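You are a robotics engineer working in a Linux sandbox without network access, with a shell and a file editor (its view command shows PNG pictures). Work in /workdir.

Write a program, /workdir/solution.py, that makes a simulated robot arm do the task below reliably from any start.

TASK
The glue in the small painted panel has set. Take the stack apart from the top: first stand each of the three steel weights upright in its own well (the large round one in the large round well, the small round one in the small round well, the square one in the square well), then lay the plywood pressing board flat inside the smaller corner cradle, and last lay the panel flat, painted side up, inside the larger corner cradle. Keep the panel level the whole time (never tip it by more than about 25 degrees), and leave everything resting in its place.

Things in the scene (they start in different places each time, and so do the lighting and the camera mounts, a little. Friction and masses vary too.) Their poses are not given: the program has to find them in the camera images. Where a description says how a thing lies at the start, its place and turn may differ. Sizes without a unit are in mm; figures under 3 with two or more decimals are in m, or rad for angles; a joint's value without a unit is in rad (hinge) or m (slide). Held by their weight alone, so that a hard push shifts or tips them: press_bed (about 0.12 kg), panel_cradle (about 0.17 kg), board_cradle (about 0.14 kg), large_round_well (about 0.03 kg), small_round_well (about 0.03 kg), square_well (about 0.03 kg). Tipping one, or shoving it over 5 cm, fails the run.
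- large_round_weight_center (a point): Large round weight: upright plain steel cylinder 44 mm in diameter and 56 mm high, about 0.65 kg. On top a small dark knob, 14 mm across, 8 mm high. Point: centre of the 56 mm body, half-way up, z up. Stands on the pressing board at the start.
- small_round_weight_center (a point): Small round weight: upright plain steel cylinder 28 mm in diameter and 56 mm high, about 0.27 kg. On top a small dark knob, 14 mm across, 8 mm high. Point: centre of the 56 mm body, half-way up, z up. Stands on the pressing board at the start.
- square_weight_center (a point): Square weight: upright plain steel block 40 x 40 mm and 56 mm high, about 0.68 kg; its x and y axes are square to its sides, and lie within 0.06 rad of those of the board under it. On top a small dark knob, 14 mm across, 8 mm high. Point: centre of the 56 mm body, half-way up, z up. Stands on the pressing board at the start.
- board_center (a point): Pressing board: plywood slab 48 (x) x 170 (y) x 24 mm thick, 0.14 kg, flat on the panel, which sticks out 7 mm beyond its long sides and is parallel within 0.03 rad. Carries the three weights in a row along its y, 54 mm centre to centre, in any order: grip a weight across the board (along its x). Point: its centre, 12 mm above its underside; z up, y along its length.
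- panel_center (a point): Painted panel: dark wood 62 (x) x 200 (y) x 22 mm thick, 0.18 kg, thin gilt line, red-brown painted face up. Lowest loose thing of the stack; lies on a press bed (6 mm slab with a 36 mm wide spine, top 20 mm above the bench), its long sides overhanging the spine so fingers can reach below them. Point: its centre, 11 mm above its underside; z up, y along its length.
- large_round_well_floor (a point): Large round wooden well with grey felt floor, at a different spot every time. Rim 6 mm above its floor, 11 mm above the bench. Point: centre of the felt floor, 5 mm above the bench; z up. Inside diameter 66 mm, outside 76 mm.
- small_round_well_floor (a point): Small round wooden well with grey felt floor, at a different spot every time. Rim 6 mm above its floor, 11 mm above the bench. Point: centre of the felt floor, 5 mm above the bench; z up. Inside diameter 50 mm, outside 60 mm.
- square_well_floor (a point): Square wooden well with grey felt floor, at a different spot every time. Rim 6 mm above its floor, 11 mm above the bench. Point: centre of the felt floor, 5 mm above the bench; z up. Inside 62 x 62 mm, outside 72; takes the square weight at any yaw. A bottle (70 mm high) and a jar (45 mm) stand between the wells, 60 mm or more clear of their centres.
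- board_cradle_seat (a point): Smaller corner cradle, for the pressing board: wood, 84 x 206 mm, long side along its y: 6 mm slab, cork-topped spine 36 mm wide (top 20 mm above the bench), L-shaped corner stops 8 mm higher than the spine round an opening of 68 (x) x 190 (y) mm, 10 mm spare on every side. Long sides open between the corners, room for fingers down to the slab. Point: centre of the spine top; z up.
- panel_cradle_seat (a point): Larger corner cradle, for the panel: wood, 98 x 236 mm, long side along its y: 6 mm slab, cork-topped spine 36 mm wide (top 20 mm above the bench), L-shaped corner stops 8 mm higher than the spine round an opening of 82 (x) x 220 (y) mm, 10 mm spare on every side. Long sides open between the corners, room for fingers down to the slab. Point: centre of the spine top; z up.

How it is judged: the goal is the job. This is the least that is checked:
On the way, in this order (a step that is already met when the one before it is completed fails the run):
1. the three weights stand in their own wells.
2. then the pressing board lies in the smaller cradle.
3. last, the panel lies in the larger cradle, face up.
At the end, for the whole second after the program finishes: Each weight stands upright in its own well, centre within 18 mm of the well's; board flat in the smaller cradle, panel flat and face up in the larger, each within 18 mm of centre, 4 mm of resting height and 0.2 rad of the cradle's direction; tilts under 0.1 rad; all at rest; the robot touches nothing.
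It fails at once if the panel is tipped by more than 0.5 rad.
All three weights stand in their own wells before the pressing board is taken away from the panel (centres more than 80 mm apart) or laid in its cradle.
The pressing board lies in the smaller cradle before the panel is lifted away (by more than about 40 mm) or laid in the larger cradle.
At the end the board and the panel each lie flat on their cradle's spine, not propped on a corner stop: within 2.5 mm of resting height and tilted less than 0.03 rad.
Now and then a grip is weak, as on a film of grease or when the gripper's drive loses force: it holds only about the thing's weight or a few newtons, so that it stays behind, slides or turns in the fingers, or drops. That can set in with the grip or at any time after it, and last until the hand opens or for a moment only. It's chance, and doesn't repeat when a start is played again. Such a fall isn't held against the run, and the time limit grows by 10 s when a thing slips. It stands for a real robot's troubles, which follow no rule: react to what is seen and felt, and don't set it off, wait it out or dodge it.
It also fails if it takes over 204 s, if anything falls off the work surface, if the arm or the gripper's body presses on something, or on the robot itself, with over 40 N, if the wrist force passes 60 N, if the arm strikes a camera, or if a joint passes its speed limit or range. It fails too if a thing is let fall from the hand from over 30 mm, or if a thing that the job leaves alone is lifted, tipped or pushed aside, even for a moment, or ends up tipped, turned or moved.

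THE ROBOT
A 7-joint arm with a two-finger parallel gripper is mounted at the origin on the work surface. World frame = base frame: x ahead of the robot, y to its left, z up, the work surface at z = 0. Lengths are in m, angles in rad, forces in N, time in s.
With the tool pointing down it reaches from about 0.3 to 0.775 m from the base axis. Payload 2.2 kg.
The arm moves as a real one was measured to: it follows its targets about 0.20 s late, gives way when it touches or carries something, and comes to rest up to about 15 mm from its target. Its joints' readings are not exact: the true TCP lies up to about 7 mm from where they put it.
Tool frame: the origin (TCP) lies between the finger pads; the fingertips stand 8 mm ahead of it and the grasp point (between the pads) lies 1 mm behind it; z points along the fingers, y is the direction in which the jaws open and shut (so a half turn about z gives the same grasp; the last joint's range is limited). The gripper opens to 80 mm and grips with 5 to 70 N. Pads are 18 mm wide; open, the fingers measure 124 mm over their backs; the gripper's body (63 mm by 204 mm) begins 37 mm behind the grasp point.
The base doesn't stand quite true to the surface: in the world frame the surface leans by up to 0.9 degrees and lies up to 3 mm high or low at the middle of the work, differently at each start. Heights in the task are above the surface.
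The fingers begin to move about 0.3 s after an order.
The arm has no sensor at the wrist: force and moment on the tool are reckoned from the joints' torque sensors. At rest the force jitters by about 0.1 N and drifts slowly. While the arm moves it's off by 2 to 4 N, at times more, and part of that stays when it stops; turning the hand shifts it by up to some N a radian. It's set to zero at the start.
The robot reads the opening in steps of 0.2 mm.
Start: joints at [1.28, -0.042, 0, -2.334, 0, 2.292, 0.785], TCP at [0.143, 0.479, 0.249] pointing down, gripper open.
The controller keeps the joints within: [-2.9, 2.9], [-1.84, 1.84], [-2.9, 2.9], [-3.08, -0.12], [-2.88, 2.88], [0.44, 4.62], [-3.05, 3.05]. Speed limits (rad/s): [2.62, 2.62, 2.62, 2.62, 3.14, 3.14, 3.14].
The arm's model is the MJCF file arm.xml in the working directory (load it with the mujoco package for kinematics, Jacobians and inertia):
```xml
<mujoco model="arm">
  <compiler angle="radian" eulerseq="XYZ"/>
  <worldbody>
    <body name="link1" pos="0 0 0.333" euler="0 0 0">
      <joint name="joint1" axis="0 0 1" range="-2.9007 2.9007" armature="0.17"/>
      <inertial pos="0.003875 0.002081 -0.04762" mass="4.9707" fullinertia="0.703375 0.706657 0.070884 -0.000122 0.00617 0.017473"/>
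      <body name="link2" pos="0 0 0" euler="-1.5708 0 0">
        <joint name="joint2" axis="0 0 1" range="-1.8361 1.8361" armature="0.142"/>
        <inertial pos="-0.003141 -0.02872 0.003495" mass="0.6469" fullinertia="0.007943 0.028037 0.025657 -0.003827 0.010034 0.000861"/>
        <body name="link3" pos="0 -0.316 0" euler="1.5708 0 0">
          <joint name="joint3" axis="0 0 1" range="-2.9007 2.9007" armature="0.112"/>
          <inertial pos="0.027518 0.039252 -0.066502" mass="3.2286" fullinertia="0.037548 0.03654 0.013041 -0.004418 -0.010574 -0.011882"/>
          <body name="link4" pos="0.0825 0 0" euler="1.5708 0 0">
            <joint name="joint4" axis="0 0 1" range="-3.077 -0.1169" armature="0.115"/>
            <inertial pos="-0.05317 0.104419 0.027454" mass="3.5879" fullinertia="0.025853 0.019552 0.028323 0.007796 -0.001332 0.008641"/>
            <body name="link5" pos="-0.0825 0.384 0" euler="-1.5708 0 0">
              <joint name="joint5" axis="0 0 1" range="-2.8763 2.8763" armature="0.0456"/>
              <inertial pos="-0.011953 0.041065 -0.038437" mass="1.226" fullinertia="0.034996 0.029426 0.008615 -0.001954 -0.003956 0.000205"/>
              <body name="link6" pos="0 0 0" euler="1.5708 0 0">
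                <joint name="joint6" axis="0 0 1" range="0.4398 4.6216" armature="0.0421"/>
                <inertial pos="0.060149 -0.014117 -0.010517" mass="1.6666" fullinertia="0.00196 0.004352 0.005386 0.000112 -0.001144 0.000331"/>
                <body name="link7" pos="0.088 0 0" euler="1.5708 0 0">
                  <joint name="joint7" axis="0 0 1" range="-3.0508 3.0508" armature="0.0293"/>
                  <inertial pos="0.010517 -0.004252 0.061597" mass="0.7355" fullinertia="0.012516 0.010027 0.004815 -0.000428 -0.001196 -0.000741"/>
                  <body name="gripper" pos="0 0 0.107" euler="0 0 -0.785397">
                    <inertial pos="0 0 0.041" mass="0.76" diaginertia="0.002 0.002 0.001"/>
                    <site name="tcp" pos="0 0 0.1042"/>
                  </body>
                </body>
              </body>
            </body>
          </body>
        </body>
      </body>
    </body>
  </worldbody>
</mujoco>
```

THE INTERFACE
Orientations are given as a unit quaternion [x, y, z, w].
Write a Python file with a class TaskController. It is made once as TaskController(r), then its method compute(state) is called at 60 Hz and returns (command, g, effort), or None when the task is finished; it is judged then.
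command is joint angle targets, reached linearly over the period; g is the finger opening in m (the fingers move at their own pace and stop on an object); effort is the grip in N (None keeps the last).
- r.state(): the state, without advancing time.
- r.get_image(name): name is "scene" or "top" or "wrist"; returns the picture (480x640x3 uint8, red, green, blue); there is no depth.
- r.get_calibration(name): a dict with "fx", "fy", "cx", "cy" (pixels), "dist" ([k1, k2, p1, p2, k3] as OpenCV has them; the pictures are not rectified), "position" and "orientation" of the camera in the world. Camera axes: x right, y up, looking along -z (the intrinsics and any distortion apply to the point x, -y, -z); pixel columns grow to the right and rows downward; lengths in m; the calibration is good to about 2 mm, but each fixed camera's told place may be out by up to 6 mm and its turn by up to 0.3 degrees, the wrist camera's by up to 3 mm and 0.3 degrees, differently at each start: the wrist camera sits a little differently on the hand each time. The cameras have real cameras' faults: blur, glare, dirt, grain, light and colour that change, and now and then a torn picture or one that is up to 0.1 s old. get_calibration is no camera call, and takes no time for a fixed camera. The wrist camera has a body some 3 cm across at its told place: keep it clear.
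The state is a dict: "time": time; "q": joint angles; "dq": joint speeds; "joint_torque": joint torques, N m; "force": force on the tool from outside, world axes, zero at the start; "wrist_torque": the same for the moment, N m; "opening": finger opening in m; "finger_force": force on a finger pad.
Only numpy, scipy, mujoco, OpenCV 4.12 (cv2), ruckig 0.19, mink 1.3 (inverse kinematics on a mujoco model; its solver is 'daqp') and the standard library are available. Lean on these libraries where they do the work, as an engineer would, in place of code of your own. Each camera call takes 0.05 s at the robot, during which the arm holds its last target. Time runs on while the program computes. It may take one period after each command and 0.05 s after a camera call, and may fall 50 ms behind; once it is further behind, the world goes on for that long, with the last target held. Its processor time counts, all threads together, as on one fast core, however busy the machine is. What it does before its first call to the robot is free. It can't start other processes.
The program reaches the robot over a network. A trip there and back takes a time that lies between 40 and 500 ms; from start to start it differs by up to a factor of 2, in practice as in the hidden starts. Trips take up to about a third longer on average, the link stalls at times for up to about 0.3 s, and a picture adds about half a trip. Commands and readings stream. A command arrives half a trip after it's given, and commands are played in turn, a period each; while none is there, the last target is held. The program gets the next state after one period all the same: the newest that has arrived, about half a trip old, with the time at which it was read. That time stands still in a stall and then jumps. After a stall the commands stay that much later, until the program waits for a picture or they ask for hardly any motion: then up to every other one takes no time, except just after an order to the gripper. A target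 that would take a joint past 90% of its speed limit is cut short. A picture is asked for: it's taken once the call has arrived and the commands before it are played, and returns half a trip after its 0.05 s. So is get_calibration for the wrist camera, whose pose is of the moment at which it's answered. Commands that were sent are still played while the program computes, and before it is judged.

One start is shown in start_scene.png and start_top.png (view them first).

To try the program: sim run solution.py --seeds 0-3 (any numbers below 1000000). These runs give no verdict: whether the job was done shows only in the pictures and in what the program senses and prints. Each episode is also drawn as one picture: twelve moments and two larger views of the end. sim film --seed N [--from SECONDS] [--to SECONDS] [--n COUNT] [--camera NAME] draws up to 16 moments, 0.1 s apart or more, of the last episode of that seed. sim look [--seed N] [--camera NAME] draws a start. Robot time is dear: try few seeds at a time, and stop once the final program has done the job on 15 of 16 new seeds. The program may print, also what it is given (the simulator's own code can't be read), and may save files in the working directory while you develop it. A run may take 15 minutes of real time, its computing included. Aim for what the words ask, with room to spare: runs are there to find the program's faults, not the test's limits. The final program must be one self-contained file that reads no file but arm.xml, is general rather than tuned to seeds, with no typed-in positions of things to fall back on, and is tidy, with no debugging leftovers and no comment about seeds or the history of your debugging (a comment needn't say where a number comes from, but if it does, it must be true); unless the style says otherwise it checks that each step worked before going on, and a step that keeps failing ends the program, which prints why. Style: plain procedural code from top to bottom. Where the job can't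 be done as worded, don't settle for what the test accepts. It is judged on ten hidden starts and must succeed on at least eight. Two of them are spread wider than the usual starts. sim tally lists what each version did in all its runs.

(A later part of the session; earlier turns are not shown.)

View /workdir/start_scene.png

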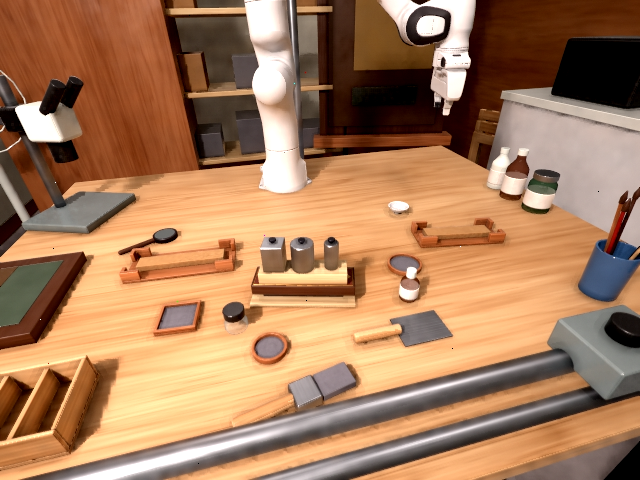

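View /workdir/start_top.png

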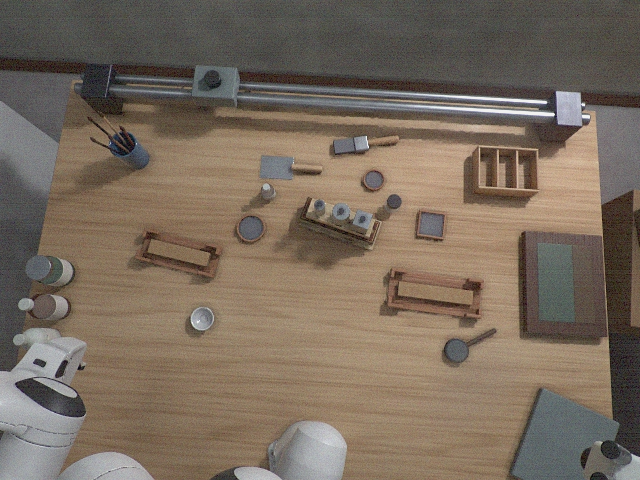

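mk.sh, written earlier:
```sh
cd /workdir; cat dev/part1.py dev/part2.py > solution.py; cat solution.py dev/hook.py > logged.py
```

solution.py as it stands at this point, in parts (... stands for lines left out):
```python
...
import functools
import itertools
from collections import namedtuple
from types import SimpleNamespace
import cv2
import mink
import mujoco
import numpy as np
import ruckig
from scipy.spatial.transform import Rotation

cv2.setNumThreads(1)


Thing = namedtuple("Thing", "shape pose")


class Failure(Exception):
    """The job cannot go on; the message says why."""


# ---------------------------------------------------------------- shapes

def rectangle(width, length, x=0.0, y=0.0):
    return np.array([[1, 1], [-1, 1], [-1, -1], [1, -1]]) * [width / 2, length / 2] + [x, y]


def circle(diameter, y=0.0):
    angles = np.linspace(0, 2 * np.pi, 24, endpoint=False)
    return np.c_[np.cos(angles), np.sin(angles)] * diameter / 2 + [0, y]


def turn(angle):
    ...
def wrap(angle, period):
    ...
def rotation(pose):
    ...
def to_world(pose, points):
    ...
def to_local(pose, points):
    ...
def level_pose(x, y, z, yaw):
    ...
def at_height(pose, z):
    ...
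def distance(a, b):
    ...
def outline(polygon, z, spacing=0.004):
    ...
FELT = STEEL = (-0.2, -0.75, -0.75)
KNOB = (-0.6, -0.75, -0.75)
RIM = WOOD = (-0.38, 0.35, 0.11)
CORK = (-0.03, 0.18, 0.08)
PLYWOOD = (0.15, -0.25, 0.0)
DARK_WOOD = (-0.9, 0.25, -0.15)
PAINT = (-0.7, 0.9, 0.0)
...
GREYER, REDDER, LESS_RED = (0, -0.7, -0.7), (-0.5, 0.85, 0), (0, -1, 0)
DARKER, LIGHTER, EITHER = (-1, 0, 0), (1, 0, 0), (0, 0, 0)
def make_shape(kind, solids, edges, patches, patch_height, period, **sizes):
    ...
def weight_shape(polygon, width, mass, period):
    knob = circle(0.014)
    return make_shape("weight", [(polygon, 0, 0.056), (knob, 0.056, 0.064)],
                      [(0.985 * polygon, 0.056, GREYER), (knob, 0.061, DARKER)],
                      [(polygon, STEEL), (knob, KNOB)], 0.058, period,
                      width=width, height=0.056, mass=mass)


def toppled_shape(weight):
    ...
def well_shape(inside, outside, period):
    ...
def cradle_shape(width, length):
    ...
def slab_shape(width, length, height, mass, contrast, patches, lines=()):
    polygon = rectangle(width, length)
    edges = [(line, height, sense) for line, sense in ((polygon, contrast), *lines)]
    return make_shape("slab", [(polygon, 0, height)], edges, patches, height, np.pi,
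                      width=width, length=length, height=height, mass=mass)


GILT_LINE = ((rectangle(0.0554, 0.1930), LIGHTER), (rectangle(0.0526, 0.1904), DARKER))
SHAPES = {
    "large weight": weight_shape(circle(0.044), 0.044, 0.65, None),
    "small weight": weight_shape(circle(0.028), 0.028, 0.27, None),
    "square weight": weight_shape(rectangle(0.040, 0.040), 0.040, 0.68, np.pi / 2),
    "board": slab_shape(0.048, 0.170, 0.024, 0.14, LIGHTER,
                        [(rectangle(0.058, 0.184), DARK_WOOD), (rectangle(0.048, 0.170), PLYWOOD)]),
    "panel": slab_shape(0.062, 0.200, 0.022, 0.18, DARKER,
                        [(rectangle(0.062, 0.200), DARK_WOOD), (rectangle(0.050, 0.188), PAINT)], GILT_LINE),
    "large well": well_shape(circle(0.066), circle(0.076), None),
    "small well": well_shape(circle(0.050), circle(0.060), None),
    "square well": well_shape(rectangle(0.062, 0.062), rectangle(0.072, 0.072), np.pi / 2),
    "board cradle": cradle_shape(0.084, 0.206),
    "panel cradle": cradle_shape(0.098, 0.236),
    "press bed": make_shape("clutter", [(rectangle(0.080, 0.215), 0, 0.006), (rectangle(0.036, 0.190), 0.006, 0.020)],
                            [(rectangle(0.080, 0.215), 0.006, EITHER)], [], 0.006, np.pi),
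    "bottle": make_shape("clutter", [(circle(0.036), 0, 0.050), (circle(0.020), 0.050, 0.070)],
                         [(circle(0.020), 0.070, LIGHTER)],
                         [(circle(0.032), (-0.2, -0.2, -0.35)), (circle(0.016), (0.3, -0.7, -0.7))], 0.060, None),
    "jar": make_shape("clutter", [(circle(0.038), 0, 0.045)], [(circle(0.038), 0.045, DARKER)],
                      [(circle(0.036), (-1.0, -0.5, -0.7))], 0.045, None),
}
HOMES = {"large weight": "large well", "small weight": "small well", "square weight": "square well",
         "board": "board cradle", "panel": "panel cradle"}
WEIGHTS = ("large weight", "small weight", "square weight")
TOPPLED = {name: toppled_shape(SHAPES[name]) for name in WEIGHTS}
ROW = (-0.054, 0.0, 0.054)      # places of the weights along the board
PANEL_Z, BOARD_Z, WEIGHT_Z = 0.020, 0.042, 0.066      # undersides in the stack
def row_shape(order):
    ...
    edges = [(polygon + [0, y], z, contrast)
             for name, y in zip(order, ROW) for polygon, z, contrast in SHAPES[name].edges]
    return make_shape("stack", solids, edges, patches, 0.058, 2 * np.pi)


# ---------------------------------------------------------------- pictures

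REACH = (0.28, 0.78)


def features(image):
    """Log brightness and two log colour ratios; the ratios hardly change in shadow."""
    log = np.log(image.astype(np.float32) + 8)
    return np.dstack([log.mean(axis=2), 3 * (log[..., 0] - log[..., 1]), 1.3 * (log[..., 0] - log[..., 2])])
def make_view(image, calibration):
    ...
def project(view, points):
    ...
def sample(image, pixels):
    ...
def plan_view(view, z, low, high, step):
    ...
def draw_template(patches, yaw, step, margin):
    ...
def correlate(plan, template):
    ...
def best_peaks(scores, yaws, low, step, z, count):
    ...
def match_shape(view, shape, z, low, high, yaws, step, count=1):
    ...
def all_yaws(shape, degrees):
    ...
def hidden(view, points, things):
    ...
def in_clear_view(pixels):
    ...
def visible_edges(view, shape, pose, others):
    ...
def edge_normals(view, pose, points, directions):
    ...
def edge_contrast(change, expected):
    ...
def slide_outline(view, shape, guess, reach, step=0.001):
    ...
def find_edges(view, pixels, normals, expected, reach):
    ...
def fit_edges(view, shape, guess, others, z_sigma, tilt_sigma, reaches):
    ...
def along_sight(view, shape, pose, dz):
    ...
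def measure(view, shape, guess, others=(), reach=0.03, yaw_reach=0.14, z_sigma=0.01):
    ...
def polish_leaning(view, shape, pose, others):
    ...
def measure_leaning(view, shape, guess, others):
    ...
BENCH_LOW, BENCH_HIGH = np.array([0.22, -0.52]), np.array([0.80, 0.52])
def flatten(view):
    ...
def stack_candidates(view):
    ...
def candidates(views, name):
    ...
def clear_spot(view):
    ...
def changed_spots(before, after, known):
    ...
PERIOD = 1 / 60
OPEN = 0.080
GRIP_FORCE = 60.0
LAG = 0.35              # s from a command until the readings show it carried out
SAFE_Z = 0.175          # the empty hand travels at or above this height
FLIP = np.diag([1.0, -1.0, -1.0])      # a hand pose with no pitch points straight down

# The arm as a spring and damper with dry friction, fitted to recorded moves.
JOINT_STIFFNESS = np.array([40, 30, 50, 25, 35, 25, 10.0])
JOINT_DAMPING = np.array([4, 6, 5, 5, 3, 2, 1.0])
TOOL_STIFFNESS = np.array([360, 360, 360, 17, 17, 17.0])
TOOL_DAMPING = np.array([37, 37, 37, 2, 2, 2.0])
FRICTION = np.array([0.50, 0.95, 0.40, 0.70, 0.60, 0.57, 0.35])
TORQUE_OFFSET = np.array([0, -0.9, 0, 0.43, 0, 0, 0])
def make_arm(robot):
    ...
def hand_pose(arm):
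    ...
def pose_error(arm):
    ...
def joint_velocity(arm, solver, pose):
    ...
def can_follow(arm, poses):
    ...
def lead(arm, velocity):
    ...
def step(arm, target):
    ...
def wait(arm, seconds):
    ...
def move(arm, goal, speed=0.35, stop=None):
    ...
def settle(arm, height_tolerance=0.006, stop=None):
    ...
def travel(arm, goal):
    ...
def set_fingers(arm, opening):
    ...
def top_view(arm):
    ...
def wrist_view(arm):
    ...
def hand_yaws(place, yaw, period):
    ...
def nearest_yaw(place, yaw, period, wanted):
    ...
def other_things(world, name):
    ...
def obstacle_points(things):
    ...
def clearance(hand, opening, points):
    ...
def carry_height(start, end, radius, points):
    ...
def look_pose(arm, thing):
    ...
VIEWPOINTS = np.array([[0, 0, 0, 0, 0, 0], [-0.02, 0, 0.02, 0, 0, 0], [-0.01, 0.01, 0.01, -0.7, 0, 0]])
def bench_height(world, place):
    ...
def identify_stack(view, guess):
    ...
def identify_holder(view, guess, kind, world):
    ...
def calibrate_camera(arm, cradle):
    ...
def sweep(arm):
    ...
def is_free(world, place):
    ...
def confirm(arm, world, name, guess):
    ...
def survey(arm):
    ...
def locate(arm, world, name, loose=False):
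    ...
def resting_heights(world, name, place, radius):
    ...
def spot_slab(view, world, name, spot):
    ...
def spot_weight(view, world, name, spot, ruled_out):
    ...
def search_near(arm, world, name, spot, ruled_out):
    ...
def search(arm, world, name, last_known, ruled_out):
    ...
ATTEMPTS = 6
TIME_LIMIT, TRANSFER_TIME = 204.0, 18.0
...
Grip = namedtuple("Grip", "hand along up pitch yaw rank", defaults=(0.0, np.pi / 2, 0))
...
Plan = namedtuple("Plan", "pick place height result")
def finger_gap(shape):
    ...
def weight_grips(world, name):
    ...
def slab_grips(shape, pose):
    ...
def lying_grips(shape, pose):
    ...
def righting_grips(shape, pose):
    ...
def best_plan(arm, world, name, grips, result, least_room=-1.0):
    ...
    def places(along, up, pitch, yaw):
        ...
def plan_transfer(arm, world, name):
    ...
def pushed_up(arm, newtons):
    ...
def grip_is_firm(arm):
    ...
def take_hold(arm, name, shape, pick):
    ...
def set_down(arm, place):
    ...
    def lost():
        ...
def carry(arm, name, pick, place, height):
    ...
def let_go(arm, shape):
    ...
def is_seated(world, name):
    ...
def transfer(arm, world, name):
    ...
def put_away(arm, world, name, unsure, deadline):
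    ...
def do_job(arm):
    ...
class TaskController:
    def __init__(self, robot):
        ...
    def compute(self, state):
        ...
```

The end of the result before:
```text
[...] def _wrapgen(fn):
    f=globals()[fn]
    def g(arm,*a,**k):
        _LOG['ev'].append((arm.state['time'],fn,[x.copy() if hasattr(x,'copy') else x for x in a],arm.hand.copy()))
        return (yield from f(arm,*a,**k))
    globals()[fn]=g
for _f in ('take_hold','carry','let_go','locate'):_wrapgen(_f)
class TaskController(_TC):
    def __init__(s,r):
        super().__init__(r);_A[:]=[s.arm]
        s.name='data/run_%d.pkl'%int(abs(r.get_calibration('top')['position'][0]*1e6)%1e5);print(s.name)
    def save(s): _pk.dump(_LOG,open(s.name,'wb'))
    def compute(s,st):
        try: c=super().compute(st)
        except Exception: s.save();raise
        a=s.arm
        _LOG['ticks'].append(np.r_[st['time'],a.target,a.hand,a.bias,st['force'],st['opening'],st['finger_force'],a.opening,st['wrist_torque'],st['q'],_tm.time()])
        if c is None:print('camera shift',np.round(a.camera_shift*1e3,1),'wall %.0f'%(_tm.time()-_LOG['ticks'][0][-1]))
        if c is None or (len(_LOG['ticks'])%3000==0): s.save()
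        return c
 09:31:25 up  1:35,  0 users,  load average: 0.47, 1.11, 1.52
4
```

```bash
cd /workdir && cat dev/ed.py; grep -n "\.length\|\.height\|circle(.*,.*)" solution.py | grep -v "^.*make_shape" | head -20
python - <<'E'
import sys; sys.path.insert(0,'dev')
from ed import Ed
e=Ed('dev/part1.py')
e.rep('def circle(diameter, y=0.0):','def circle(diameter):')
e.rep(' * diameter / 2 + [0, y]',' * diameter / 2')
e.rep('width=width, height=0.056, mass=mass)','width=width, mass=mass)')
e.rep('width=width, length=length, height=height','width=width, height=height')
e.rep('REACH = (0.28, 0.78)','REACH = (0.28, 0.78)      # things are looked for this far from the base axis')
e.rep('cv2.setNumThreads(1)\n\n\n','cv2.setNumThreads(1)\n\n')
e=Ed('dev/part2.py')
e.rep('# The arm as a spring and damper with dry friction, fitted to recorded moves.','# The arm modelled as springs and dampers with dry friction.')
E
sh dev/mk.sh; grep -n "def circle" -A3 solution.py; grep -n "springs" solution.py
```

```text
class Ed:
    def __init__(s,f):s.f=f;s.s=open(f).read()
    def rep(s,a,b):
        assert s.s.count(a)==1,(s.s.count(a),a)
        s.s=s.s.replace(a,b);s.save()
    def between(s,a,b,new):
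        i=s.s.index(a);j=s.s.index(b,i);s.s=s.s[:i]+new+s.s[j:];s.save()
    def save(s):open(s.f,'w').write(s.s)
37:def circle(diameter, y=0.0):
154:    "large weight": weight_shape(circle(0.044), 0.044, 0.65, None),
155:    "small weight": weight_shape(circle(0.028), 0.028, 0.27, None),
161:    "large well": well_shape(circle(0.066), circle(0.076), None),
162:    "small well": well_shape(circle(0.050), circle(0.060), None),
169:                         [(circle(0.020), 0.070, LIGHTER)],
170:                         [(circle(0.032), (-0.2, -0.2, -0.35)), (circle(0.016), (0.3, -0.7, -0.7))], 0.060, None),
172:                      [(circle(0.036), (-1.0, -0.5, -0.7))], 0.045, None),
263:        cv2.circle(best, cell, int(0.045 / step), -1, -1)
444:    spot = draw_template([(circle(0.014), DARKER)], 0, step, 0.005)
1000:            point = to_world(pose, np.array([0, side * along, shape.height - depth]))
1002:            yield Grip(np.r_[point, angle, tilt], along, shape.height - depth, rank=rank)
1166:        if (yield from carry(arm, name, plan.pick, plan.place, plan.height)):
36:def circle(diameter):
37-    angles = np.linspace(0, 2 * np.pi, 24, endpoint=False)
38-    return np.c_[np.cos(angles), np.sin(angles)] * diameter / 2
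39-
505:# The arm modelled as springs and dampers with dry friction.
```

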